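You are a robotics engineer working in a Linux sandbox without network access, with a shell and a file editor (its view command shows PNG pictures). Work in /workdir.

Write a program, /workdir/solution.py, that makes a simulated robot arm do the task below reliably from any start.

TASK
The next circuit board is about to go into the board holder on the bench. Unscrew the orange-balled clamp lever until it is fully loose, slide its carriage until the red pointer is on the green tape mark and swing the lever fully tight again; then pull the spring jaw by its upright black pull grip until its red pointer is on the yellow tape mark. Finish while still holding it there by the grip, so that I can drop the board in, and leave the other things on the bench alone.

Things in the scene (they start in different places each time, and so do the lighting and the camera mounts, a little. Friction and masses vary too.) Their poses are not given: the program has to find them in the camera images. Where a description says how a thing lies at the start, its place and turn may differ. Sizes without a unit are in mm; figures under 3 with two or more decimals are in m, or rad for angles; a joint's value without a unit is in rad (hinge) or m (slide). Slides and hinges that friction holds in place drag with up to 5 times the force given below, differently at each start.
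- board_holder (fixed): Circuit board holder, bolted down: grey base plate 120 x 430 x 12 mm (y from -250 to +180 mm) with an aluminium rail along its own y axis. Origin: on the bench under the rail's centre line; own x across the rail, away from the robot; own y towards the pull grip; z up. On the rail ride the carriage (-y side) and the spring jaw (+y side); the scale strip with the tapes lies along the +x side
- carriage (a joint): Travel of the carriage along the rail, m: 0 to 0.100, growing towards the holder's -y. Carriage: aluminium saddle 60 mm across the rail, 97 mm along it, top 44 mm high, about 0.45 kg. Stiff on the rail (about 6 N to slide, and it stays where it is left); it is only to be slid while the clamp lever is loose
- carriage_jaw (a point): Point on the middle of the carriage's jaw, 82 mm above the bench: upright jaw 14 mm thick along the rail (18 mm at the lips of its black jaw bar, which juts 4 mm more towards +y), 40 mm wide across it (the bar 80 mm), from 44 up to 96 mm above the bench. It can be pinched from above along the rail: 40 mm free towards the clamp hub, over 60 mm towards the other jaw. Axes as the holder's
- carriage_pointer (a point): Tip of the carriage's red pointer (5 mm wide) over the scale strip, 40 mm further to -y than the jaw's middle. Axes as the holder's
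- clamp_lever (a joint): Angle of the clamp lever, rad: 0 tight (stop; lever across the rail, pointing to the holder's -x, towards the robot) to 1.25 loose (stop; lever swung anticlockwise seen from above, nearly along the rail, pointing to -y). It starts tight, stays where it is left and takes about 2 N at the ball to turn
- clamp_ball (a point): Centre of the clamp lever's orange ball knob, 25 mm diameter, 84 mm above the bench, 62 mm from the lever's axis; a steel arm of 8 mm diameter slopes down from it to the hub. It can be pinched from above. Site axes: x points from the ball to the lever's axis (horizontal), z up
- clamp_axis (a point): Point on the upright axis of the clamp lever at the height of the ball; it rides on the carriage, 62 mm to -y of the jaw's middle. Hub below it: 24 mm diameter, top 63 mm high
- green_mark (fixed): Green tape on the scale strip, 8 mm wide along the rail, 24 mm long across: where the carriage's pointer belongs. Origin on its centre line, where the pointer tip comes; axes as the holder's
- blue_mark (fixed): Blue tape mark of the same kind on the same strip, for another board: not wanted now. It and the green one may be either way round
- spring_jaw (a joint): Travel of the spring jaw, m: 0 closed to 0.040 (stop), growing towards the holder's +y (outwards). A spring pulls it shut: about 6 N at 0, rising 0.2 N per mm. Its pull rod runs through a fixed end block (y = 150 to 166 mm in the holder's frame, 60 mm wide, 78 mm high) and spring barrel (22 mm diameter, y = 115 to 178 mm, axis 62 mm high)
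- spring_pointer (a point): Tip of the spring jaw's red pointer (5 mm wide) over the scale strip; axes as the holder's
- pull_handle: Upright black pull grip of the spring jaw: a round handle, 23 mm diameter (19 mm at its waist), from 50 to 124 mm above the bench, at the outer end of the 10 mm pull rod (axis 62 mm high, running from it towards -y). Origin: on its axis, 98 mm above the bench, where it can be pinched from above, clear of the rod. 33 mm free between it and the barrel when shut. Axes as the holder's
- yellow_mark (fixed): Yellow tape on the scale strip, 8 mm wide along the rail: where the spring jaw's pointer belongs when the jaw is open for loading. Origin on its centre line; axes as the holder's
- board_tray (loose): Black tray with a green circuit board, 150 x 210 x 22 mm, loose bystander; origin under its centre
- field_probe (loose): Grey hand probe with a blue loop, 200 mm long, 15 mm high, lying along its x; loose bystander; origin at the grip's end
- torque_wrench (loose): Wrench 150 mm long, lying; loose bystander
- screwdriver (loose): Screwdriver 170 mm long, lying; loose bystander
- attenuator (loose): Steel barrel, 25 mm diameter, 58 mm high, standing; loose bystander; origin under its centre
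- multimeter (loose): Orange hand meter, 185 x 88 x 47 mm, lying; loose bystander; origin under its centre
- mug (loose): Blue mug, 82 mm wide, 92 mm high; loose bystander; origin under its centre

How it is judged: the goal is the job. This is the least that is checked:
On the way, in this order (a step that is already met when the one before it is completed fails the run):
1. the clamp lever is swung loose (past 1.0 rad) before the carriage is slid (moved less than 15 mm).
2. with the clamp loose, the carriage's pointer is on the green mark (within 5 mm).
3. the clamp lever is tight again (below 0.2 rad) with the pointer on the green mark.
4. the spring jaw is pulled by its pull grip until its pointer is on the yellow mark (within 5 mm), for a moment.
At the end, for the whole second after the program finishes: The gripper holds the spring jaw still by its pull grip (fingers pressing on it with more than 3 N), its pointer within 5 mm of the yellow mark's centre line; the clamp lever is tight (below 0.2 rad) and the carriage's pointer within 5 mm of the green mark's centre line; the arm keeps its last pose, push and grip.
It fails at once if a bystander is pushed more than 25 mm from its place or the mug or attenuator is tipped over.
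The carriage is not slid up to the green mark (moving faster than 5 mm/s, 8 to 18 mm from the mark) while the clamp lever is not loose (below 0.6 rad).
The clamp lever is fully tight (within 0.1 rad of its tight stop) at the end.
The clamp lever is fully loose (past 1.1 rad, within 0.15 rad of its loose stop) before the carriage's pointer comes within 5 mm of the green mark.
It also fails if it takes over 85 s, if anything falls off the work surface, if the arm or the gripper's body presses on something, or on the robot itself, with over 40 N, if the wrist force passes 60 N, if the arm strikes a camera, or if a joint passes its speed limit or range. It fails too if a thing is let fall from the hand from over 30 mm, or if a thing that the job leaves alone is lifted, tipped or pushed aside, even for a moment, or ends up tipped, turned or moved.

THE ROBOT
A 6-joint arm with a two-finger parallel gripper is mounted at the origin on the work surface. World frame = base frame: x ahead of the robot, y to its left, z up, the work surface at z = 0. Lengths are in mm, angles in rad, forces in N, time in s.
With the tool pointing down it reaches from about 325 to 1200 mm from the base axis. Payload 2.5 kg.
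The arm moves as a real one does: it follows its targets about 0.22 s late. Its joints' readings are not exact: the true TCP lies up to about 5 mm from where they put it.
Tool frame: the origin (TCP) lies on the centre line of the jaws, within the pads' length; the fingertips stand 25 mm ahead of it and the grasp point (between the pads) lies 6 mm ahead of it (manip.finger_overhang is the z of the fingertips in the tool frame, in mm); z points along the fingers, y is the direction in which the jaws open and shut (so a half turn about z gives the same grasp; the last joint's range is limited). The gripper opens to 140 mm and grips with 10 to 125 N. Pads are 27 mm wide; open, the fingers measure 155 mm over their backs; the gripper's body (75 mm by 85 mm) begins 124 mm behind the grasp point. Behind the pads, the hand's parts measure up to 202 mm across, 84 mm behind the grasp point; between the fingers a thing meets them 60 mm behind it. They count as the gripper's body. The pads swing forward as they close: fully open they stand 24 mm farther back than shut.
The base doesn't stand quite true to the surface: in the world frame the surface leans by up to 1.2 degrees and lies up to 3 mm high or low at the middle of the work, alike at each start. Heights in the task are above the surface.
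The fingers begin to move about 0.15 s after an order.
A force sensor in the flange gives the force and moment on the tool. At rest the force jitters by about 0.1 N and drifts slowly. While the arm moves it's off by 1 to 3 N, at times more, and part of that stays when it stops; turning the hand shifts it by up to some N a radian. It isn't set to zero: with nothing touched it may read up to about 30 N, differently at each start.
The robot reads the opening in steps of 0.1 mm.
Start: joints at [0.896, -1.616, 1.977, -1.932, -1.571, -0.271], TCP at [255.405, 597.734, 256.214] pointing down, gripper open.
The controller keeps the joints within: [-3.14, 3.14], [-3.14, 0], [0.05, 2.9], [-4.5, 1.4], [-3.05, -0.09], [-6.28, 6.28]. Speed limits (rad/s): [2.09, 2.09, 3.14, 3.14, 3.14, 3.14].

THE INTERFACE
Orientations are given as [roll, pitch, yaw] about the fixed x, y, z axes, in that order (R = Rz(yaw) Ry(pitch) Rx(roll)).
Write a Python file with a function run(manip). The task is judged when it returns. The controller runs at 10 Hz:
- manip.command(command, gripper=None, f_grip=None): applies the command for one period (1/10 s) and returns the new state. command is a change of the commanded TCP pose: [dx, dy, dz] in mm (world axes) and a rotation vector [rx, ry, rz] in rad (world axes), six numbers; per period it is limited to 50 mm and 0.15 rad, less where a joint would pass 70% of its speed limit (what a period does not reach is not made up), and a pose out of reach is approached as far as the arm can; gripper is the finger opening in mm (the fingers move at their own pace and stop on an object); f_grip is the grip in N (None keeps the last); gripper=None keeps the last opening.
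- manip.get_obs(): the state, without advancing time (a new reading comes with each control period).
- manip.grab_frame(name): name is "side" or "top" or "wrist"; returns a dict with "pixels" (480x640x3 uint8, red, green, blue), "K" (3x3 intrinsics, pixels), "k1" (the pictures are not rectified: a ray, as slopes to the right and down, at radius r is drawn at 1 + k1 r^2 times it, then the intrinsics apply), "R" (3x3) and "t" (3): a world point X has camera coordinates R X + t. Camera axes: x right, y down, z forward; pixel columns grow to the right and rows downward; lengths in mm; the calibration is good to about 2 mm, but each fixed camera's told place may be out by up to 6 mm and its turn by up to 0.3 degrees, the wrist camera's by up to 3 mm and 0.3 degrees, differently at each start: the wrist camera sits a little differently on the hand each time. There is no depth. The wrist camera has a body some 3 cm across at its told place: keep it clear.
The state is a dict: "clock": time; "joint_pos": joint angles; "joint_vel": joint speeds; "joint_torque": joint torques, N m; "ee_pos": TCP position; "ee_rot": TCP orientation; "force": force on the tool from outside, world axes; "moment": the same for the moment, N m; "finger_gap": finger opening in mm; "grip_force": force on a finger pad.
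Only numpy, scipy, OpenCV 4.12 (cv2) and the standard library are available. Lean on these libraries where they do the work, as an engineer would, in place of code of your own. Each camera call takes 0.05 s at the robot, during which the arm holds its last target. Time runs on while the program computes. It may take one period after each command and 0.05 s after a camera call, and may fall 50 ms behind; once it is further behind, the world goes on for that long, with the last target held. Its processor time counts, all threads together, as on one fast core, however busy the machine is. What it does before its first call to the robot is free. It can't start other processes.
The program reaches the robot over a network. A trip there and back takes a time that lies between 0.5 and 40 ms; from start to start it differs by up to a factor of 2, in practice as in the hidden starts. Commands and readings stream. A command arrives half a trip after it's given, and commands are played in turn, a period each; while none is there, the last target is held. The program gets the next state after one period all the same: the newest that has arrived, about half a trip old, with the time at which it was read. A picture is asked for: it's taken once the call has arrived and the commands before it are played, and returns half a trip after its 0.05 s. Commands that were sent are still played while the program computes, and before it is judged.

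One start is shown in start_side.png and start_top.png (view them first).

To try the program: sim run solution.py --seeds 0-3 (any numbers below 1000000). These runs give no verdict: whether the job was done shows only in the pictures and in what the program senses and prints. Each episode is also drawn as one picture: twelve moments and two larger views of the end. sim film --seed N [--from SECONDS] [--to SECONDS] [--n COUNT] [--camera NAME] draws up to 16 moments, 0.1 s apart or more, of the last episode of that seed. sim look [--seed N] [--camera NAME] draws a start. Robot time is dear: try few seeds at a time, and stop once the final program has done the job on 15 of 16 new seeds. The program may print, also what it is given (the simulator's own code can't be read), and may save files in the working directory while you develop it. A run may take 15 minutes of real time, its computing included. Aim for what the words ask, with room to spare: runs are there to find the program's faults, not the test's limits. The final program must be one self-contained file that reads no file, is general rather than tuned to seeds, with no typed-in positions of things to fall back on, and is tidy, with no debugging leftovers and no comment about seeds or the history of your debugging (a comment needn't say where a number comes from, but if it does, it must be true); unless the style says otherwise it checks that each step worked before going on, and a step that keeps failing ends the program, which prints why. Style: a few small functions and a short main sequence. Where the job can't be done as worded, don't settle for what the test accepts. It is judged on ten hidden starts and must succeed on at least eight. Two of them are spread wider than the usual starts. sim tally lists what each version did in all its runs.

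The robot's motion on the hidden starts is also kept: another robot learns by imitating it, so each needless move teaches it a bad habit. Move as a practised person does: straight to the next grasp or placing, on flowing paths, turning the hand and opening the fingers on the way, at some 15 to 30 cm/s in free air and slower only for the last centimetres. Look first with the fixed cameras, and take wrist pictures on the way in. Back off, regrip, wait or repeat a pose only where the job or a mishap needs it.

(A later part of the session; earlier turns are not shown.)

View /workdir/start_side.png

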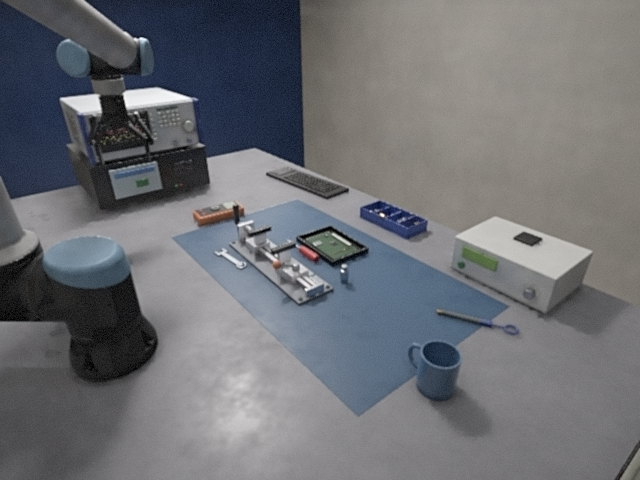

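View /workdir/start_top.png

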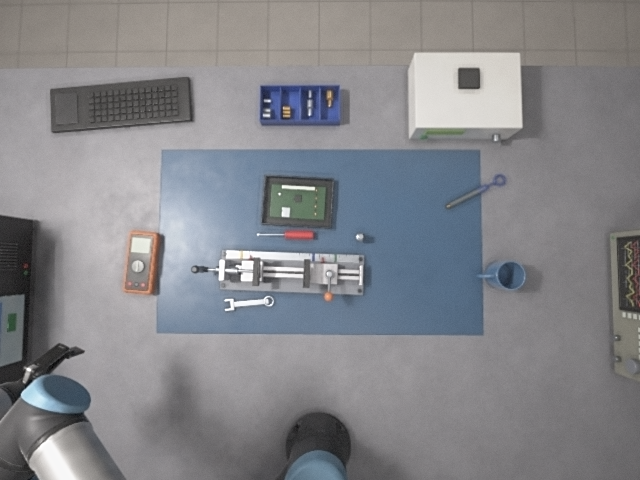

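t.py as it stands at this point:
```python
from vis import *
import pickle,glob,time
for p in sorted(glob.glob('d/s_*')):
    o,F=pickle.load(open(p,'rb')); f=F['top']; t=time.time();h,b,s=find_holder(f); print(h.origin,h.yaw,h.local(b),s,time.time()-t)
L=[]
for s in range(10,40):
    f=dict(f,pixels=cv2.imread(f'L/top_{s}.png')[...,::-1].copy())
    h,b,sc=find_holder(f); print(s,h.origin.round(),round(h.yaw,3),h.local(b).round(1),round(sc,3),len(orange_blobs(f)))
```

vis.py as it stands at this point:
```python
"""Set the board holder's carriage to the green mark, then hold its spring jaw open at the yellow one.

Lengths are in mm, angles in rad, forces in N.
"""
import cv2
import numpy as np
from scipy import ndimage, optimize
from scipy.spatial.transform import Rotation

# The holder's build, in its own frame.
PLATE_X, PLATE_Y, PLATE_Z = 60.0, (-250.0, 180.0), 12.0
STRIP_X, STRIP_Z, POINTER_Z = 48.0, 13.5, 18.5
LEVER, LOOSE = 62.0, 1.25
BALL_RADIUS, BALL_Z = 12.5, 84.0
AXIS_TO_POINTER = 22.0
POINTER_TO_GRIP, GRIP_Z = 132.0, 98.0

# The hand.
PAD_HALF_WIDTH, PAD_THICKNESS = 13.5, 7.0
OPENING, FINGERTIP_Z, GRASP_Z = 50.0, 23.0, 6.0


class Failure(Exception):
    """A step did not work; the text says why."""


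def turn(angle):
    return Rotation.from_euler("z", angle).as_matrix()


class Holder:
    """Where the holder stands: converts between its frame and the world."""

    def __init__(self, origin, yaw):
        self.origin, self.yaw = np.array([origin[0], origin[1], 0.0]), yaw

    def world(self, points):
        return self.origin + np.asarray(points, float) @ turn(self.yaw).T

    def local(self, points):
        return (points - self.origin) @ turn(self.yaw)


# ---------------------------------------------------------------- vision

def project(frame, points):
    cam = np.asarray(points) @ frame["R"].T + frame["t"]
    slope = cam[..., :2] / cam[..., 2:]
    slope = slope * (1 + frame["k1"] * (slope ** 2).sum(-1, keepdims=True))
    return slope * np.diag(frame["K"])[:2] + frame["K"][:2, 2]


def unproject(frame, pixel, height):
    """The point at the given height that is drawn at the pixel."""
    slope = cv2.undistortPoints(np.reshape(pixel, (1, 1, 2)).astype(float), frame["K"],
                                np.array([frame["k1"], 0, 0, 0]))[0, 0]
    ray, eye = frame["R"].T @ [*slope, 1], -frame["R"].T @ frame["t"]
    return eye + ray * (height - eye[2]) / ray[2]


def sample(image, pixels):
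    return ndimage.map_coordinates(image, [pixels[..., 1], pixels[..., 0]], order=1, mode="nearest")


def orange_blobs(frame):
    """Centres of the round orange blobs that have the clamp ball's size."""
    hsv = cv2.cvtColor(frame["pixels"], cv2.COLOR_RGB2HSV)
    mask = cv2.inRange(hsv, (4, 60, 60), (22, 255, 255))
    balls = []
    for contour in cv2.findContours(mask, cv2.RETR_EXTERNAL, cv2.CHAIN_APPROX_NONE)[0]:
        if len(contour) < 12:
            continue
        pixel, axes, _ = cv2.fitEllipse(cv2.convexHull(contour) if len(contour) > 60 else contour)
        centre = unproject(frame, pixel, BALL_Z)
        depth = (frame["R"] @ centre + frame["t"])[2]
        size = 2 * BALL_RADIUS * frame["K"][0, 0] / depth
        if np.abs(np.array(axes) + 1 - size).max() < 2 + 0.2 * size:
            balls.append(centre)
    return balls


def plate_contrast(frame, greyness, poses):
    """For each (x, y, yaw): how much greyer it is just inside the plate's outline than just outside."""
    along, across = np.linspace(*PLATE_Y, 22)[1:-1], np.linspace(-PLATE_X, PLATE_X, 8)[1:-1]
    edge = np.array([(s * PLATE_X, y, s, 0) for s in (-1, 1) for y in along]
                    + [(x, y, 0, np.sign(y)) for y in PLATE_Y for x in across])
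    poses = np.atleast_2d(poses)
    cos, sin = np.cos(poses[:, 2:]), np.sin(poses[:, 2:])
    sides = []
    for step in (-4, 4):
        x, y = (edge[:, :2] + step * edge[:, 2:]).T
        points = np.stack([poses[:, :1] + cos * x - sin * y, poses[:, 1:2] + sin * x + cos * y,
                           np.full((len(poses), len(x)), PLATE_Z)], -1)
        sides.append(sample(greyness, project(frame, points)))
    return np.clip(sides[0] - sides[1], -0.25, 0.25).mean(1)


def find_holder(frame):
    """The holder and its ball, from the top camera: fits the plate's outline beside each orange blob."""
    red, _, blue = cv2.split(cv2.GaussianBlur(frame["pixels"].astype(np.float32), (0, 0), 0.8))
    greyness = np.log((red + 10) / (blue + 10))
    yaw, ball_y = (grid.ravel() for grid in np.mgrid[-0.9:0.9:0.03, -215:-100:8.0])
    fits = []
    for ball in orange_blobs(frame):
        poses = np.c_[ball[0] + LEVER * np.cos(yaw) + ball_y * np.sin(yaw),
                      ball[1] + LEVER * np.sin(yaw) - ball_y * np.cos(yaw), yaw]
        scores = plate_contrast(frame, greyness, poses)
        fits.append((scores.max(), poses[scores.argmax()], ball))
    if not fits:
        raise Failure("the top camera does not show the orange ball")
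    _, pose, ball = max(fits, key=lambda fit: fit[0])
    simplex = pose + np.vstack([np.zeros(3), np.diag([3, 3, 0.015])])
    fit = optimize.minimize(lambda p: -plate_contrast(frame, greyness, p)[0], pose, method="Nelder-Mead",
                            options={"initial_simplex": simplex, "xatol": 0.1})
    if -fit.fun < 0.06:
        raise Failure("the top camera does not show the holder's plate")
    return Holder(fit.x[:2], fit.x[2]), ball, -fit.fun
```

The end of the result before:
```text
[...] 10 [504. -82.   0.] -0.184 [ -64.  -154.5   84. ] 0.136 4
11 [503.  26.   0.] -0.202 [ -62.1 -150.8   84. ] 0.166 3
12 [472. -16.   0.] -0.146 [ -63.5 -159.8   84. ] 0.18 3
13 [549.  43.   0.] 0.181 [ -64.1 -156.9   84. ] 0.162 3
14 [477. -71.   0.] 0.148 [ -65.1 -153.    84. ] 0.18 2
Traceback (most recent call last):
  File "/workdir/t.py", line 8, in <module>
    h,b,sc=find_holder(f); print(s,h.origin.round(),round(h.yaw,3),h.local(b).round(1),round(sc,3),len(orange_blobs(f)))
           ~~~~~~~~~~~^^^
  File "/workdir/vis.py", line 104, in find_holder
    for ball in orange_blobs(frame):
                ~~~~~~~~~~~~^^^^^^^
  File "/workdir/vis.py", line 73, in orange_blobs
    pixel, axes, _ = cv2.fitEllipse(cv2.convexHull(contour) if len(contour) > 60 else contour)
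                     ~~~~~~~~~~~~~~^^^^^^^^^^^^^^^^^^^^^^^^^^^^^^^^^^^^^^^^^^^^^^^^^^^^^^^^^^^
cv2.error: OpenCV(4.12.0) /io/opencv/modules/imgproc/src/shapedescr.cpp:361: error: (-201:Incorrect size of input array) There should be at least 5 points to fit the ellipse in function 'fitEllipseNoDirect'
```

```bash
cd /workdir; python3 - <<'E'
s=open('vis.py').read()
a=s.index('def orange_blobs'); b=s.index('def plate_contrast')
s=s[:a]+'''def orange_blobs(frame):
    """Centres of the round orange blobs that have the clamp ball's size."""
    mask = cv2.inRange(cv2.cvtColor(frame["pixels"], cv2.COLOR_RGB2HSV), (4, 65, 50), (22, 255, 255))
    balls = []
    for contour in cv2.findContours(mask, cv2.RETR_EXTERNAL, cv2.CHAIN_APPROX_NONE)[0]:
        pixel, radius = cv2.minEnclosingCircle(contour)
        if radius < 2 or cv2.contourArea(contour) < 0.4 * np.pi * radius ** 2:
            continue
        centre = unproject(frame, pixel, BALL_Z)
        expected = BALL_RADIUS * frame["K"][0, 0] / (frame["R"] @ centre + frame["t"])[2]
        if abs(radius - expected) < 1 + 0.2 * expected:
            balls.append(centre)
    return balls


'''+s[b:]
s+='''

def find_ball(frame, near):
    """The ball's centre, or None if it is not seen near the expected place."""
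    balls = [ball for ball in orange_blobs(frame) if np.linalg.norm(ball - near) < 30]
    return min(balls, key=lambda ball: np.linalg.norm(ball - near), default=None)


def find_on_strip(frame, holder, colour, y_range):
    """Outer end of the red pointer or of a tape on the scale strip (holder frame), or None."""
    height, width = (POINTER_Z, 5.0) if colour == "red" else (STRIP_Z, 8.0)
    cell = 0.5
    x, y = np.mgrid[STRIP_X - 14:STRIP_X + 20:cell, y_range[0]:y_range[1]:cell]
    pixels = project(frame, holder.world(np.stack([x, y, np.full_like(x, height)], -1)))
    view = cv2.remap(frame["pixels"], pixels.astype(np.float32), None, cv2.INTER_LINEAR)
    r, g, b = cv2.split(cv2.GaussianBlur(view.astype(np.float32), (0, 0), 1))
    score = {"red": np.minimum(r - g, r - 2 * g + b), "green": g - np.maximum(r, b),
             "yellow": np.minimum(r, g) - b}[colour]
    score -= np.percentile(score, 70)
    if score.max() < 12:
        return None
    labels, _ = ndimage.label(score > 0.45 * score.max())
    blob = labels == 1 + np.bincount(labels.ravel())[1:].argmax()
    end = x[blob].max()
    tip = blob & (x > end - 6)
    if not 0.4 * width < tip.sum() * cell ** 2 / 6 < 1.7 * width:
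        return None
    return np.array([end, y[tip].mean(), height])


def mount_error(frame, tcp, rotation):
    """What to add to the wrist camera's t so that the fingertips are drawn where they are seen."""
    inner, outer = OPENING / 2, OPENING / 2 + PAD_THICKNESS
    w, z = PAD_HALF_WIDTH, FINGERTIP_Z
    lines = [((w, inner, z), (-w, inner, z)), ((w, inner, z), (w, outer, z)), ((w, outer, z), (w, outer, z - 30))]
    image = cv2.GaussianBlur(frame["pixels"].astype(np.float32), (0, 0), 0.7)
    dx, dy = cv2.Scharr(image, -1, 1, 0) / 32, cv2.Scharr(image, -1, 0, 1) / 32
    shifts = np.mgrid[-10:10.1:0.5, -10:10.1:0.5].reshape(2, -1).T
    score = np.zeros(len(shifts))
    for side in (-1, 1):
        for start, end in lines:
            pixels = project(frame, tcp + (np.linspace(start, end, 10)[1:-1] * (1, side, 1)) @ rotation.T)
            du, dv = (pixels[-1] - pixels[0]) / np.linalg.norm(pixels[-1] - pixels[0])
            u0, v0 = pixels.min(0).astype(int) - 12
            u1, v1 = pixels.max(0).astype(int) + 13
            strength = np.linalg.norm(dx[v0:v1, u0:u1] * dv - dy[v0:v1, u0:u1] * du, axis=-1)
            score += np.sqrt(sample(strength, pixels + shifts[:, None] - (u0, v0))).mean(1)
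    depth = (frame["R"] @ (tcp + rotation @ (w, 0, z)) + frame["t"])[2]
    return np.append(shifts[score.argmax()] * depth / frame["K"][0, 0], 0)
'''
open('vis.py','w').write(s)
E
python3 t.py; cat > t2.py <<'E'
import vis
from vis import *
import pickle,glob,time
vis.OPENING=60;vis.FINGERTIP_Z=22
for p in sorted(glob.glob('d/p1_*')):
    f,o,th,yb,F,log=pickle.load(open(p,'rb')); h,b,_=find_holder(f)
    for fr,o in F[1:]:
        t=time.time();e=mount_error(fr,o['ee_pos'],Rotation.from_euler('xyz',o['ee_rot']).as_matrix());t1=time.time();fr['t']=fr['t']+e
        bb=find_ball(fr,b);t2=time.time()
        print(e.round(1),None if bb is None else h.local(bb).round(1),[find_on_strip(fr,h,c,r) for c,r in [('red',(-160,-110)),('green',(-200,-70)),('red',(60,140)),('yellow',(80,140))]],t1-t,t2-t1,time.time()-t2)
E
python3 t2.py
```

```text
[ 512.10861684 -126.99631099    0.        ] 0.05948278625710618 [ -61.27991167 -150.71243332   84.        ] 0.17936299741268158 0.0344846248626709
[580.983048  -41.9448385   0.       ] -0.16335339441591662 [ -61.20454631 -154.91375249   84.        ] 0.1795920431613922 0.036009788513183594
[465.36734885 115.69167486   0.        ] 0.2269859092999364 [ -62.21568614 -150.99979012   84.        ] 0.15906618535518646 0.028475284576416016
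10 [504. -82.   0.] -0.184 [ -64.  -154.8   84. ] 0.136 3
11 [503.  26.   0.] -0.201 [ -62.2 -150.5   84. ] 0.166 2
12 [472. -16.   0.] -0.146 [ -63.5 -158.6   84. ] 0.18 2
13 [549.  43.   0.] 0.181 [ -63.1 -157.4   84. ] 0.162 2
14 [477. -71.   0.] 0.149 [ -65.6 -152.5   84. ] 0.18 2
15 [565.  20.   0.] -0.218 [ -61.5 -147.4   84. ] 0.136 2
16 [590. -24.   0.] -0.044 [ -62.5 -144.2   84. ] 0.174 3
17 [575.  26.   0.] -0.075 [ -65.7 -153.8   84. ] 0.146 3
18 [521. -31.   0.] -0.211 [ -63.6 -152.4   84. ] 0.154 3
19 [533.  53.   0.] -0.194 [ -62.3 -151.7   84. ] 0.167 3
20 [ 493. -102.    0.] 0.019 [ -65. -144.   84.] 0.153 2
21 [589. 138.   0.] -0.166 [ -62.9 -149.7   84. ] 0.133 2
22 [585.  55.   0.] 0.075 [ -63.3 -142.7   84. ] 0.156 2
23 [534. -13.   0.] -0.192 [ -63.2 -156.5   84. ] 0.168 2
24 [ 426. -124.    0.] -0.015 [ -63.1 -146.4   84. ] 0.165 3
25 [642. -60.   0.] -0.031 [ -62.4 -154.5   84. ] 0.158 2
26 [593. -42.   0.] 0.077 [ -63.7 -156.2   84. ] 0.158 2
27 [ 495. -120.    0.] -0.097 [ -62.2 -146.7   84. ] 0.185 2
28 [582.  26.   0.] -0.216 [ -61.8 -151.2   84. ] 0.189 2
29 [525. -55.   0.] -0.082 [ -64.8 -145.3   84. ] 0.163 2
30 [485. -35.   0.] 0.074 [ -63.8 -153.8   84. ] 0.153 2
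31 [543.   1.   0.] -0.03 [ -61.3 -150.1   84. ] 0.173 3
32 [642.   0.   0.] -0.055 [ -65.3 -143.4   84. ] 0.16 3
33 [619. -24.   0.] -0.131 [ -66.8 -141.    84. ] 0.143 2
34 [610.  -9.   0.] 0.052 [ -62.9 -145.7   84. ] 0.147 2
35 [ 491. -106.    0.] 0.222 [ -65.1 -148.3   84. ] 0.118 2
36 [504.   6.   0.] -0.049 [ -65.1 -153.5   84. ] 0.149 2
37 [453.  43.   0.] 0.114 [ -62.7 -155.5   84. ] 0.158 3
38 [ 496. -119.    0.] 0.047 [ -64.1 -148.4   84. ] 0.167 2
39 [497.  59.   0.] -0.074 [ -62.5 -160.9   84. ] 0.171 2
[-2.4  1.3  0. ] [ -57.5 -163.2   84. ] [array([  54.        , -140.48347107,   18.5       ]), array([  65.        , -185.95251397,   13.5       ]), array([52.        , 78.26811594, 18.5       ]), None] 0.009405374526977539 0.0010633468627929688 0.005051851272583008
[-2.4  1.6  0. ] [ -57.  -163.2   84. ] [array([  54.5       , -140.47033898,   18.5       ]), array([  65.        , -185.94041451,   13.5       ]), None, None] 0.009284019470214844 0.0009562969207763672 0.004590749740600586
[-2.7  1.3  0. ] None [None, None, array([57.5 , 78.25, 18.5 ]), array([ 67.5       , 102.20952381,  13.5       ])] 0.008953332901000977 0.0013468265533447266 0.004575252532958984
[0.5 1.9 0. ] [ -64.7 -158.3   84. ] [array([  46.5       , -135.48347107,   18.5       ]), array([  57.5       , -167.50271739,   13.5       ]), array([43.5      , 88.3277027, 18.5      ]), None] 0.009470224380493164 0.0014460086822509766 0.005952358245849609
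[0.5 2.4 0. ] [ -64.1 -158.3   84. ] [array([  47.        , -135.22834646,   18.5       ]), array([  57.5       , -167.44029851,   13.5       ]), None, None] 0.00872945785522461 0.0007636547088623047 0.004296779632568359
[0.3 1.9 0. ] None [None, None, array([47.5       , 87.31125828, 18.5       ]), array([ 58.5       , 112.76315789,  13.5       ])] 0.008525371551513672 0.0008778572082519531 0.0044476985931396484
```

```bash
cd /workdir; python3 - <<'E'
s=open('vis.py').read()
s=s.replace('''def mount_error(frame, tcp, rotation):
    """What to add to the wrist camera's t so that the fingertips are drawn where they are seen."""''','''def mount_error(frame):
    """What to add to t so that the fingertips are drawn where they are seen; R and t are in the tool frame."""''')
s=s.replace("tcp + (np.linspace(start, end, 10)[1:-1] * (1, side, 1)) @ rotation.T","np.linspace(start, end, 10)[1:-1] * (1, side, 1)")
s=s.replace('(frame["R"] @ (tcp + rotation @ (w, 0, z)) + frame["t"])[2]','(frame["R"] @ (w, 0, z) + frame["t"])[2]')
s=s.replace(", ball, -fit.fun",", ball")
open('vis.py','w').write(s)
E
cat > arm.py <<'E'


# ---------------------------------------------------------------- motion

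PERIOD = 0.1


class Arm:
    """The commanded pose of the downward-pointing hand, its force reading and its camera."""

    def __init__(self, manip):
        self.manip, self.state = manip, manip.get_obs()
        self.pos, self.yaw = np.array(self.state["ee_pos"]), self.state["ee_rot"][2]
        self.zero = np.array(self.state["force"])
        frame = manip.grab_frame("wrist")
        self.mount = {"R": frame["R"] @ Rotation.from_euler("xyz", self.state["ee_rot"]).as_matrix(),
                      "t": frame["R"] @ self.pos + frame["t"]}
        self.mount_fix = np.zeros(3)

    @property
    def force(self):
        return self.state["force"] - self.zero

    def tare(self):
        self.zero = np.array(self.state["force"])

    def step(self, pos, yaw, **fingers):
        self.state = self.manip.command([*(pos - self.pos), 0, 0, yaw - self.yaw], **fingers)
        self.pos, self.yaw = np.array(pos), yaw
        if np.linalg.norm(self.force) > 50:
            raise Failure("the hand meets too much force")

    def look(self, calibrate=False):
        frame = self.manip.grab_frame("wrist")
        if calibrate:
            self.mount_fix = mount_error({**frame, **self.mount})
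        return {**frame, "t": frame["t"] + self.mount_fix}


def ramp(length, speed, accel, brake):
    """Distances, one per period, of a move that speeds up, cruises and slows to a stop."""
    done, pace = 0.0, 0.0
    while done < length:
        stop = np.sqrt(2 * brake * (length - done) + (brake * PERIOD / 2) ** 2) - brake * PERIOD / 2
        pace = min(pace + accel * PERIOD, speed, max(stop, brake * PERIOD / 2))
        done = min(done + pace * PERIOD, length)
        yield done


def rounded(corners, radius):
    """Points along a polyline whose corners are rounded off."""
    u = np.linspace(0, 1, 20)[:, None]
    points = [corners[0]]
    for before, corner, after in zip(corners, corners[1:], corners[2:]):
        a, b = (corner + (p - corner) * min(0.9, radius / np.linalg.norm(p - corner)) for p in (before, after))
        points.extend((1 - u) ** 2 * a + 2 * u * (1 - u) * corner + u ** 2 * b)
    return np.array(points + [corners[-1]])


def fly(arm, path, yaw, look_at, aim):
    """Follow the path; look_at mm before its end, aim() gives a better end, which is blended in."""
    along = np.r_[0, np.cumsum(np.linalg.norm(np.diff(path, axis=0), axis=1))]
    start_yaw, shift, aimed_at = arm.yaw, np.zeros(3), None
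    for s in ramp(along[-1], 290, 700, 300):
        pos = np.array([np.interp(s, along, axis) for axis in path.T])
        if aimed_at is not None:
            pos += shift * ease((s - aimed_at) / (0.8 * (along[-1] - aimed_at)))
        arm.step(pos, start_yaw + (yaw - start_yaw) * ease(s / (along[-1] - look_at)), gripper=OPENING)
        if aimed_at is None and along[-1] - s < look_at:
            shift, aimed_at = aim() - path[-1], s


def ease(u):
    u = np.clip(u, 0, 1)
    return u * u * (3 - 2 * u)
E
cat > rec.py <<'E'


class Rec:
    def __init__(s,m): s.m=m; s.log=[]; s.frames=[]; s.p=np.zeros(6)
    def get_obs(s):
        o=s.m.get_obs(); s.p=np.r_[o['ee_pos'],0,0,o['ee_rot'][2]] if not s.log else s.p; return o
    def grab_frame(s,n):
        f=s.m.grab_frame(n); s.frames.append((n,len(s.log),f)); return f
    def command(s,c,**k):
        o=s.m.command(c,**k); s.p=s.p+c; s.log.append((s.p,k,o)); return o
_run=run
def run(manip):
    import pickle,time
    r=Rec(manip)
    try: _run(r)
    finally:
        tag='%d'%abs(r.frames[0][2]['t'][0]*100); print('tag',tag)
        pickle.dump((r.log,r.frames),open('d/r_%s.pkl'%tag,'wb'))
E
cat > m1.py <<'E'
def run(manip):
    holder, ball = find_holder(manip.grab_frame("top"))
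    arm = Arm(manip); up=np.array([0,0,1.])
    goal = ball+8*up
    def aim():
        b=find_ball(arm.look(True),ball); print('ball1',b,ball,arm.mount_fix); return b+8*up
    fly(arm, rounded([arm.pos,goal+110*up,goal],90), holder.yaw, 80, aim)
    fr=arm.look(); b=find_ball(fr,ball); print('ball2',b); arm.tare()
    holder=Holder(holder.origin+b-ball+turn(holder.yaw)@[holder.local(ball)[0]+62,0,0],holder.yaw)
    y=holder.local(b)[1]
    p=find_on_strip(fr,holder,'red',(y,y+44)); g=find_on_strip(fr,holder,'green',(-205,-65)); print(holder.local(b),p,g)
    for i in range(7): arm.step(b+8*up,holder.yaw,gripper=0,f_grip=40)
    def pose(a,y): return holder.world([-62*np.cos(a),y-62*np.sin(a),92]),holder.yaw+a
    def show(n):
        fr=arm.look(); print(n,len(manip.log),holder.local(find_ball(fr,arm.pos)) if find_ball(fr,arm.pos) is not None else None,find_on_strip(fr,holder,'red',(-205,-65)),find_on_strip(fr,holder,'green',(-205,-65)))
    show('grasp')
    for a in ramp(1.2,1.2,4,3): arm.step(*pose(a,y))
    for i in range(12):
        a+=.012; arm.step(*pose(a,y))
        if abs(arm.force@turn(arm.yaw)[:,1])>18: break
    show('stop')
    a=1.23
    for i in range(4): arm.step(*pose(a,y))
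    d=g[1]-p[1]
    for s in ramp(abs(d),60,200,150): arm.step(*pose(a,y+np.sign(d)*s))
    for i in range(4): arm.step(*pose(a,y+d))
    show('slid')
    for s in ramp(1.2,1.2,4,3): arm.step(*pose(1.23-s,y+d))
    a=.03
    for i in range(10):
        a-=.012; arm.step(*pose(a,y+d))
        if abs(arm.force@turn(arm.yaw)[:,1])>18: break
    show('tight')
    for i in range(4): arm.step(*pose(0,y+d))
    for i in range(4): arm.step(*pose(0,y+d),gripper=50)
    show('open'); print(holder.origin,holder.yaw)
E
cat > show.py <<'E'
import sys,pickle,numpy as np,cv2
from scipy.spatial.transform import Rotation as R
np.set_printoptions(suppress=True,linewidth=200,precision=1,floatmode='fixed')
log,frames=pickle.load(open(f'd/r_{sys.argv[1]}.pkl','rb')); i0=int(sys.argv[2]); i1=int(sys.argv[3]) if len(sys.argv)>3 else 999
z=log[i0][2]['force']; zm=log[i0][2]['moment']; fi=[f[1] for f in frames]
for i,(p,k,o) in enumerate(log):
    if i0<=i<i1:
        M=R.from_euler('z',o['ee_rot'][2]).as_matrix()
        print(i,'%.2f'%o['clock'],p[:3],'%.3f'%p[5],o['ee_pos'],'%.3f'%o['ee_rot'][2],'F',(o['force']-z)@M,'Mz %.2f'%(o['moment']-zm)[2],'%.1f %.0f'%(o['finger_gap'],o['grip_force']),'*' if i+1 in fi else '')
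W=[f[2]['pixels'] for f in frames[2:]]
while len(W)%3: W.append(W[0]*0)
cv2.imwrite('m.png',np.vstack([np.hstack(W[i:i+3]) for i in range(0,len(W),3)])[...,::-1])
E
cat vis.py arm.py m1.py rec.py > p2.py; sim run p2.py --seeds 1
```

```text
seed 1: stopped at 6.32 s: the program stopped with an error, or used up its computing time (6.32 s)
  peaks (forces smoothed over 0.04 s; joint_speed as a share of its limit): {'wrist_N': 59.18, 'joint_speed': 0.39}
  printed:
    Traceback (most recent call last):
      File "/workdir/p2.py", line 290, in run
        try: _run(r)
             ~~~~^^^
      File "/workdir/p2.py", line 262, in run
        for i in range(4): arm.step(*pose(a,y))
                           ~~~~~~~~^^^^^^^^^^^^
      File "/workdir/p2.py", line 195, in step
        raise Failure("the hand meets too much force")
    program.Failure: the hand meets too much force
    ball1 [447.09832207 -56.3339255   84.        ] [438.72881063 -45.43596553  84.        ] [-2.67197329  1.60318398  0.        ]
    ball2 [446.59112553 -56.36568372  84.        ]
    [ -62.         -150.99979012   84.        ] [  49.5        -128.24979012   18.5       ] [  60.         -173.66755319   13.5       ]
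    grasp 39 None [  49.5 -128.    18.5] [  60.         -173.69459459   13.5       ]
    stop 59 [ -23.077223   -211.41029916   84.        ] [  48.5 -128.9   18.5] [  59.5        -173.22126437   13.5       ]
    tag 250
seed 1 drawn, picture: /workdir/pics/film_6_1.png
1 run
```

```bash
cd /workdir; python3 show.py 250 30
```

View /workdir/m.png

```text
30 3.26 [447.1 -56.3  94.1] 0.227 [446.5 -54.7 111.0] 0.227 F [0.0 0.0 0.0] Mz 0.00 50.0 0 
31 3.36 [447.1 -56.3  92.0] 0.227 [446.8 -55.6 102.6] 0.227 F [-2.0  0.2  0.3] Mz 0.01 50.0 0 *
32 3.51 [446.6 -56.4  92.0] 0.227 [446.9 -56.1  95.4] 0.227 F [-1.1  0.3  0.7] Mz 0.00 50.0 0 
33 3.61 [446.6 -56.4  92.0] 0.227 [446.8 -56.3  93.5] 0.227 F [-0.4  0.2  0.3] Mz 0.02 40.1 0 
34 3.71 [446.6 -56.4  92.0] 0.227 [446.8 -56.3  92.8] 0.227 F [-7.8  7.1 18.6] Mz 0.03 21.9 41 
35 3.81 [446.6 -56.4  92.0] 0.227 [446.8 -56.4  92.7] 0.227 F [-10.2   7.8  22.5] Mz 0.07 21.9 41 
36 3.91 [446.6 -56.4  92.0] 0.227 [446.9 -56.5  92.7] 0.227 F [-11.2   8.2  24.8] Mz 0.09 21.9 41 
37 4.01 [446.6 -56.4  92.0] 0.227 [446.9 -56.5  92.7] 0.227 F [-11.5   8.5  25.3] Mz 0.09 21.9 41 
38 4.11 [446.6 -56.4  92.0] 0.227 [446.9 -56.6  92.7] 0.227 F [-11.3   8.4  25.7] Mz 0.11 21.9 41 *
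39 4.26 [447.2 -58.8  92.0] 0.267 [446.9 -56.7  92.6] 0.229 F [-11.8   8.0  25.9] Mz 0.09 21.9 41 
40 4.36 [448.7 -63.5  92.0] 0.347 [447.2 -57.8  92.7] 0.248 F [-11.6   8.4  26.8] Mz 0.09 21.9 41 
41 4.46 [451.6 -70.3  92.0] 0.467 [448.0 -60.5  92.6] 0.294 F [-13.3   8.7  27.6] Mz 0.09 21.9 41 
42 4.56 [455.4 -76.8  92.0] 0.587 [449.7 -65.1  92.6] 0.373 F [-13.8   8.9  28.6] Mz 0.12 21.9 41 
43 4.66 [459.9 -82.7  92.0] 0.707 [452.3 -70.7  92.6] 0.473 F [-14.5   8.5  27.9] Mz 0.16 21.9 41 
44 4.76 [465.0 -88.0  92.0] 0.827 [455.9 -76.7  92.7] 0.584 F [-14.6   9.0  28.1] Mz 0.22 21.9 41 
45 4.86 [470.8 -92.7  92.0] 0.947 [460.2 -82.4  92.7] 0.700 F [-12.0  10.6  27.3] Mz 0.25 21.9 41 
46 4.96 [477.1 -96.7  92.0] 1.067 [465.3 -87.7  92.8] 0.819 F [-12.3  10.6  26.1] Mz 0.29 21.9 41 
47 5.06 [483.8 -99.9  92.0] 1.187 [471.0 -92.4  92.8] 0.938 F [-8.4 12.2 25.8] Mz 0.33 21.9 41 
48 5.16 [ 490.0 -102.0   92.0] 1.293 [477.3 -96.3  92.9] 1.057 F [-5.5 10.5 26.4] Mz 0.36 21.9 41 
49 5.26 [ 494.6 -103.2   92.0] 1.369 [483.5 -99.3  92.9] 1.169 F [ 1.0 11.3 24.6] Mz 0.41 21.9 41 
50 5.36 [ 497.4 -103.7   92.0] 1.415 [ 489.1 -101.4   93.0] 1.266 F [ 2.9 10.1 28.1] Mz 0.43 21.9 42 
51 5.46 [ 498.1 -103.8   92.0] 1.427 [ 493.5 -102.6   93.0] 1.339 F [ 7.5 10.2 29.6] Mz 0.44 21.9 42 
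52 5.56 [ 498.9 -103.9   92.0] 1.439 [ 496.3 -103.3   93.0] 1.385 F [ 9.1  8.8 31.7] Mz 0.45 21.9 42 
53 5.66 [ 499.6 -104.0   92.0] 1.451 [ 498.0 -103.7   93.0] 1.414 F [ 9.4  9.8 31.5] Mz 0.44 21.9 42 
54 5.76 [ 500.3 -104.1   92.0] 1.463 [ 499.2 -103.9   93.0] 1.433 F [ 9.8  9.8 31.7] Mz 0.40 21.9 42 
55 5.86 [ 501.1 -104.1   92.0] 1.475 [ 500.1 -104.1   93.0] 1.448 F [ 9.4  9.4 32.0] Mz 0.41 21.9 42 
56 5.96 [ 501.8 -104.2   92.0] 1.487 [ 500.9 -104.2   93.1] 1.461 F [ 8.9 13.1 33.6] Mz 0.36 21.9 42 
57 6.06 [ 502.6 -104.3   92.0] 1.499 [ 501.3 -104.4   93.0] 1.474 F [ 6.5 19.2 39.6] Mz 0.16 21.9 43 
58 6.16 [ 503.3 -104.3   92.0] 1.511 [ 501.7 -104.6   92.9] 1.486 F [ 5.2 25.7 43.8] Mz -0.02 21.9 43 *
59 6.32 [ 500.0 -104.0   92.0] 1.457 [ 502.1 -104.9   92.8] 1.499 F [ 3.4 32.4 48.5] Mz -0.17 21.9 44
```

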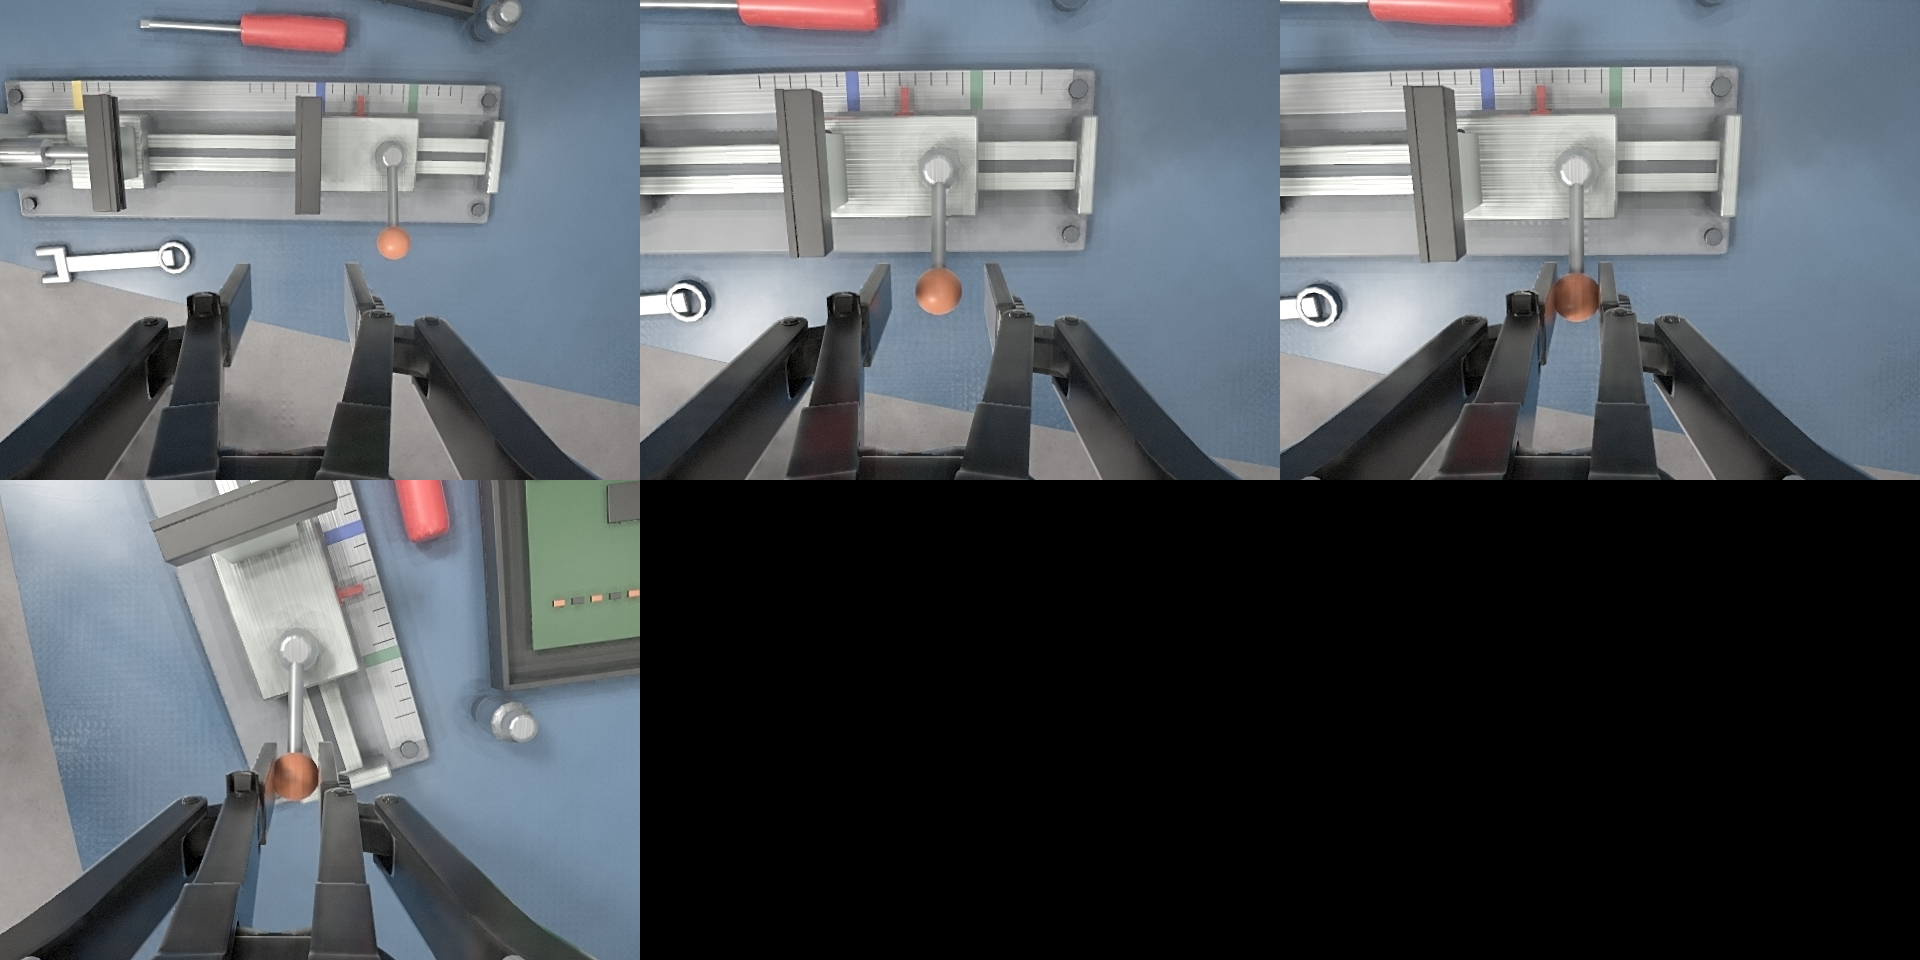

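```bash
cd /workdir; python3 - <<'E'
s=open('vis.py').read()
s=s.replace('''    height, width = (POINTER_Z, 5.0) if colour == "red" else (STRIP_Z, 8.0)
    cell = 0.5
    x, y = np.mgrid[STRIP_X - 14:STRIP_X + 20:cell, y_range[0]:y_range[1]:cell]''','''    reach, height, width = (POINTER_X, POINTER_Z, 5.0) if colour == "red" else (PLATE_X, STRIP_Z, 8.0)
    cell = 0.5
    x, y = np.mgrid[POINTER_X - 14:reach + 10:cell, y_range[0]:y_range[1]:cell]''')
s=s.replace("STRIP_X, STRIP_Z, POINTER_Z = 48.0, 13.5, 18.5","STRIP_Z, POINTER_X, POINTER_Z = 13.5, 48.0, 18.5\nCARRIAGE_SCALE, SPRING_SCALE = (-205.0, -60.0), (65.0, 150.0)  # stretches of the strip to search")
s=s.replace("LEVER, LOOSE = 62.0, 1.25","LEVER, TIGHT, LOOSE = 62.0, 0.0, 1.25")
s=s.replace("POINTER_TO_GRIP, GRIP_Z = 132.0, 98.0","POINTER_TO_GRIP, GRIP_Y, GRIP_Z, GRIP_RADIUS = 132.0, 222.0, 98.0, 11.5")
s=s.replace('''OPENING, FINGERTIP_Z, GRASP_Z = 50.0, 23.0, 6.0
''','''OPENING, FINGERTIP_Z = 50.0, 23.0  # the opening for both grasps, and the fingertips' place at it
TCP_ABOVE_GRASP = 7.0
GRIP_FORCE, MAX_FORCE = 45.0, 48.0

PERIOD, TRIES = 0.1, 3
UP = np.array([0.0, 0.0, 1.0])
''')
s+='''

def read_scale(frame, holder, tape):
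    """The pointer's tip and the way it has to go to the tape, or None if either is not seen."""
    stretch = CARRIAGE_SCALE if tape == "green" else SPRING_SCALE
    pointer, mark = (find_on_strip(frame, holder, colour, stretch) for colour in ("red", tape))
    return None if pointer is None or mark is None else (pointer, mark[1] - pointer[1])
'''
open('vis.py','w').write(s)
E
cat > arm.py <<'E'


# ---------------------------------------------------------------- motion

class Arm:
    """The commanded pose of the downward-pointing hand, its force reading and its camera."""

    def __init__(self, manip):
        self.manip, self.state = manip, manip.get_obs()
        self.pos, self.yaw = np.array(self.state["ee_pos"]), self.state["ee_rot"][2]
        self.zero, self.speed = np.array(self.state["force"]), 0.0
        self.give = np.zeros(3)
        frame = manip.grab_frame("wrist")
        self.mount = {"R": frame["R"] @ Rotation.from_euler("xyz", self.state["ee_rot"]).as_matrix(),
                      "t": frame["R"] @ self.pos + frame["t"]}
        self.mount_fix = np.zeros(3)

    @property
    def force(self):
        return self.state["force"] - self.zero

    def step(self, pos, yaw, soft=(), **fingers):
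        """Command a pose for one period. Along the `soft` directions the hand gives way to force."""
        before, given = self.state, self.give
        for direction in soft:
            push = self.force @ direction
            self.give = self.give + direction * 0.009 * (push - np.clip(push, -2, 2))
        shift = pos - self.pos + self.give - given
        self.state = self.manip.command([*shift, 0, 0, yaw - self.yaw], **fingers)
        self.pos, self.yaw = np.array(pos), yaw
        self.speed = np.linalg.norm(self.state["ee_pos"] - before["ee_pos"]) / PERIOD
        if np.linalg.norm(self.force) > MAX_FORCE:
            self.manip.command([*(self.state["ee_pos"] - self.pos - self.give), 0, 0, 0])
            raise Failure("the hand meets too much force")

    def hold(self, until, soft=(), **fingers):
        """Keep the pose until the condition holds, for 1.5 s at most; says whether it does."""
        for _ in range(15):
            self.step(self.pos, self.yaw, soft, **fingers)
            if until():
                return True
        return False

    def look(self, calibrate=False):
        frame = self.manip.grab_frame("wrist")
        if calibrate:
            self.mount_fix = mount_error({**frame, **self.mount})
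        return {**frame, "t": frame["t"] + self.mount_fix}


def ease(u):
    u = np.clip(u, 0, 1)
    return u * u * (3 - 2 * u)


def ramp(start, end, speed, accel, brake):
    """Values, one per period, of a move that speeds up, cruises and slows to a stop."""
    left, pace, crawl = abs(end - start), 0.0, brake * PERIOD / 2
    while left > 0:
        pace = min(pace + accel * PERIOD, speed, max(np.sqrt(2 * brake * left + crawl ** 2) - crawl, crawl))
        left = max(left - pace * PERIOD, 0)
        yield end - np.sign(end - start) * left


def rounded(corners, radius):
    """Points along a polyline whose corners are rounded off."""
    u = np.linspace(0, 1, 20)[:, None]
    points = [corners[0]]
    for before, corner, after in zip(corners, corners[1:], corners[2:]):
        a, b = (corner + (p - corner) * min(0.9, radius / np.linalg.norm(p - corner)) for p in (before, after))
        points.extend((1 - u) ** 2 * a + 2 * u * (1 - u) * corner + u ** 2 * b)
    return np.array(points + [corners[-1]])


def fly(arm, path, yaw, aim, look_at):
    """Follow the path; from look_at mm before its end, aim() is asked for the true end, which is blended in."""
    along = np.r_[0, np.cumsum(np.linalg.norm(np.diff(path, axis=0), axis=1))]
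    length, start_yaw, shift, aimed_at = along[-1], arm.yaw, None, None
    for s in ramp(0, length, 290, 700, 300):
        pos = np.array([np.interp(s, along, axis) for axis in path.T])
        if shift is not None:
            pos += shift * ease((s - aimed_at) / (0.7 * (length - aimed_at)))
        arm.step(pos, start_yaw + (yaw - start_yaw) * ease(s / max(length - look_at, 1)), gripper=OPENING)
        if shift is None and length - s < look_at:
            end = aim()
            if end is not None:
                shift, aimed_at = end - path[-1], s
            elif length - s < 60:
                raise Failure("the wrist camera does not show the thing to be grasped")


def pinch(arm, radius):
    """Close on a round thing once the hand has arrived; says whether it is held."""
    arm.hold(lambda: np.linalg.norm(arm.state["ee_pos"] - arm.pos - arm.give) < 2)
    arm.zero = np.array(arm.state["force"])
    arm.hold(lambda: arm.state["grip_force"] > GRIP_FORCE / 2, np.eye(3), gripper=0, f_grip=GRIP_FORCE)
    return holds(arm, radius)


def holds(arm, radius):
    return arm.state["grip_force"] > 10 and abs(arm.state["finger_gap"] - 2 * radius) < 8


def release(arm):
    if not arm.hold(lambda: arm.state["grip_force"] < 1, gripper=OPENING):
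        raise Failure("the fingers do not open")
    arm.pos, arm.give = arm.pos + arm.give, np.zeros(3)


def back_off(arm):
    """After a missed grasp: let go and rise; returns the way down again."""
    release(arm)
    low = arm.pos
    for rise in ramp(0, 90, 200, 700, 500):
        arm.step(low + rise * UP, arm.yaw)
    return np.array([arm.pos, low])


# ---------------------------------------------------------------- the job

def way_to_tape(arm, holder, tape):
    """The pointer's tip and how far it is from the tape, by the wrist camera."""
    for _ in range(TRIES):
        reading = read_scale(arm.look(), holder, tape)
        if reading:
            return reading
    raise Failure(f"the wrist camera does not show the pointer and the {tape} tape")


def grasp_ball(arm, holder, ball):
    """Pinch the ball across the lever and fix the holder's place by it; returns the way to the green tape."""
    ball_y, lift = holder.local(ball)[1], TCP_ABOVE_GRASP * UP

    def aim(frame):
        seen = find_ball(frame, holder.world([-LEVER, ball_y, BALL_Z]))
        if seen is None:
            return None
        holder.origin += seen - holder.world([-LEVER, ball_y, BALL_Z])
        return seen + lift

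    path = rounded([arm.pos, ball + lift + 110 * UP, ball + lift], 90)
    for _ in range(TRIES):
        fly(arm, path, holder.yaw, lambda: aim(arm.look(calibrate=True)), 100)
        frame = arm.look()
        aim(frame)
        arm.step(holder.world([-LEVER, ball_y, BALL_Z]) + lift, holder.yaw)
        _, way = read_scale(frame, holder, "green") or way_to_tape(arm, holder, "green")
        if pinch(arm, BALL_RADIUS):
            return way
        path = back_off(arm)
    raise Failure("the clamp's ball cannot be grasped")


class Clamp:
    """The clamp lever with its ball in the hand: the hand turns with it and slides the carriage by it."""

    def __init__(self, arm, holder):
        self.arm, self.holder = arm, holder
        self.angle, self.axis_y = TIGHT, holder.local(arm.pos)[1]

    def move(self, angle, axis_y, soft):
        self.angle, self.axis_y = angle, axis_y
        tcp = [-LEVER * np.cos(angle), axis_y - LEVER * np.sin(angle), BALL_Z + TCP_ABOVE_GRASP]
        self.arm.step(self.holder.world(tcp), self.holder.yaw + angle, soft)
        if not holds(self.arm, BALL_RADIUS):
            raise Failure("the clamp's ball has slipped from the fingers")

    def swing(self, stop):
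        """Swing the lever round and creep on until its stop is felt."""
        arm, sense = self.arm, np.sign(stop - self.angle)

        def drag_at(angle):
            inwards, sideways, _ = turn(arm.state["ee_rot"][2]).T
            self.move(angle, self.axis_y, (inwards, UP))
            return sense * (arm.force @ sideways)

        drags = [drag_at(angle) for angle in ramp(self.angle, stop - 0.04 * sense, 1.3, 4, 3)]
        friction = np.median(drags[-4:])
        for past in np.arange(-0.03, 0.055, 0.01):
            if drag_at(stop + sense * past) > friction + 4:
                break
        reached = arm.state["ee_rot"][2] - self.holder.yaw
        self.move(reached - 0.01 * sense, self.axis_y, (UP,))

    def loosen(self):
        self.swing(LOOSE)
        ball_x = self.holder.local(self.arm.state["ee_pos"])[0]
        if np.arccos(-ball_x / LEVER) < LOOSE - 0.09:
            raise Failure("the clamp lever does not swing fully loose")

    def slide(self, way):
        """Slide the carriage until the camera shows its pointer on the green tape."""
        for _ in range(TRIES + 1):
            for axis_y in ramp(self.axis_y, self.axis_y + way, 80, 250, 200):
                self.move(self.angle, axis_y, (UP,))
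            self.arm.hold(lambda: self.arm.speed < 5, (UP,))
            _, way = way_to_tape(self.arm, self.holder, "green")
            print("slid", way)
            if abs(way) < 1.5:
                return
        raise Failure("the carriage does not come to the green tape")

    def tighten(self):
        """Swing the lever tight; returns the lever's angle and the way left to the green tape, as seen."""
        self.swing(TIGHT)
        pointer, way = way_to_tape(self.arm, self.holder, "green")
        ball_y = self.holder.local(self.arm.state["ee_pos"])[1]
        return (pointer[1] - AXIS_TO_POINTER - ball_y) / LEVER, way


def set_carriage(arm, holder, way):
    clamp = Clamp(arm, holder)
    for _ in range(TRIES):
        clamp.loosen()
        clamp.slide(way)
        angle, way = clamp.tighten()
        if angle < 0.06 and abs(way) < 2.5:
            print(f"clamp tight ({angle:+.3f} rad), pointer {way:+.1f} mm from the green tape")
            return
    raise Failure("the clamp does not come tight with the pointer on the green tape")


def grasp_pull_grip(arm, holder):
    """Pinch the pull grip, found by its jaw's pointer, along the rail; returns the way to the yellow tape."""
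    height, readings = GRIP_Z + TCP_ABOVE_GRASP, []

    def aim():
        reading = read_scale(arm.look(), holder, "yellow")
        if reading is None:
            return None
        readings.append(reading)
        x, y, _ = reading[0]
        return holder.world([x - POINTER_X, y + POINTER_TO_GRIP, height])

    grip = holder.world([0, GRIP_Y, height])
    over = [point + (190 - point[2]) * UP for point in (arm.pos, grip)]
    path = rounded([arm.pos, *over, grip], 70)
    for _ in range(TRIES):
        fly(arm, path, holder.yaw, aim, 140)
        if pinch(arm, GRIP_RADIUS):
            return readings[-1][1]
        path = back_off(arm)
    raise Failure("the pull grip cannot be grasped")


def pull_jaw(arm, holder, way):
    """Pull until the camera shows the spring jaw's pointer on the yellow tape, and keep holding."""
    across, along, _ = turn(holder.yaw).T
    for _ in range(TRIES + 1):
        start = arm.pos
        for pulled in ramp(0, way, 60, 200, 150):
            arm.step(start + pulled * along, arm.yaw, (across, UP))
        arm.hold(lambda: arm.speed < 4, (across, UP))
        _, way = way_to_tape(arm, holder, "yellow")
        print("pulled", way)
        if not holds(arm, GRIP_RADIUS):
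            raise Failure("the pull grip has slipped from the fingers")
        if abs(way) < 1.5:
            print(f"holding the spring jaw, pointer {way:+.1f} mm from the yellow tape")
            return
    raise Failure("the spring jaw does not come to the yellow tape")


def run(manip):
    try:
        holder, ball = find_holder(manip.grab_frame("top"))
        arm = Arm(manip)
        set_carriage(arm, holder, grasp_ball(arm, holder, ball))
        release(arm)
        pull_jaw(arm, holder, grasp_pull_grip(arm, holder))
    except Failure as failure:
        print("stopped:", failure)
E
sed -i 's/    try: _run(r)/    try:\n        _run(r)\n        for i in range(11): r.command(np.zeros(6))\n        r.grab_frame("wrist")/' rec.py
cat vis.py arm.py > solution.py; cat solution.py rec.py > p2.py; sim run p2.py --seeds 1
```

```text
seed 1: ran (17.22 s)
  peaks (forces smoothed over 0.04 s; joint_speed as a share of its limit): {'wrist_N': 20.56, 'joint_speed': 0.42}
  printed:
    slid -1.1121168923734785
    clamp tight (+0.005 rad), pointer -1.5 mm from the green tape
    pulled 2.646153846153851
    pulled -0.01565271030919746
    holding the spring jaw, pointer -0.0 mm from the yellow tape
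    tag 250
seed 1 drawn, picture: /workdir/pics/film_7_1.png
1 run
```

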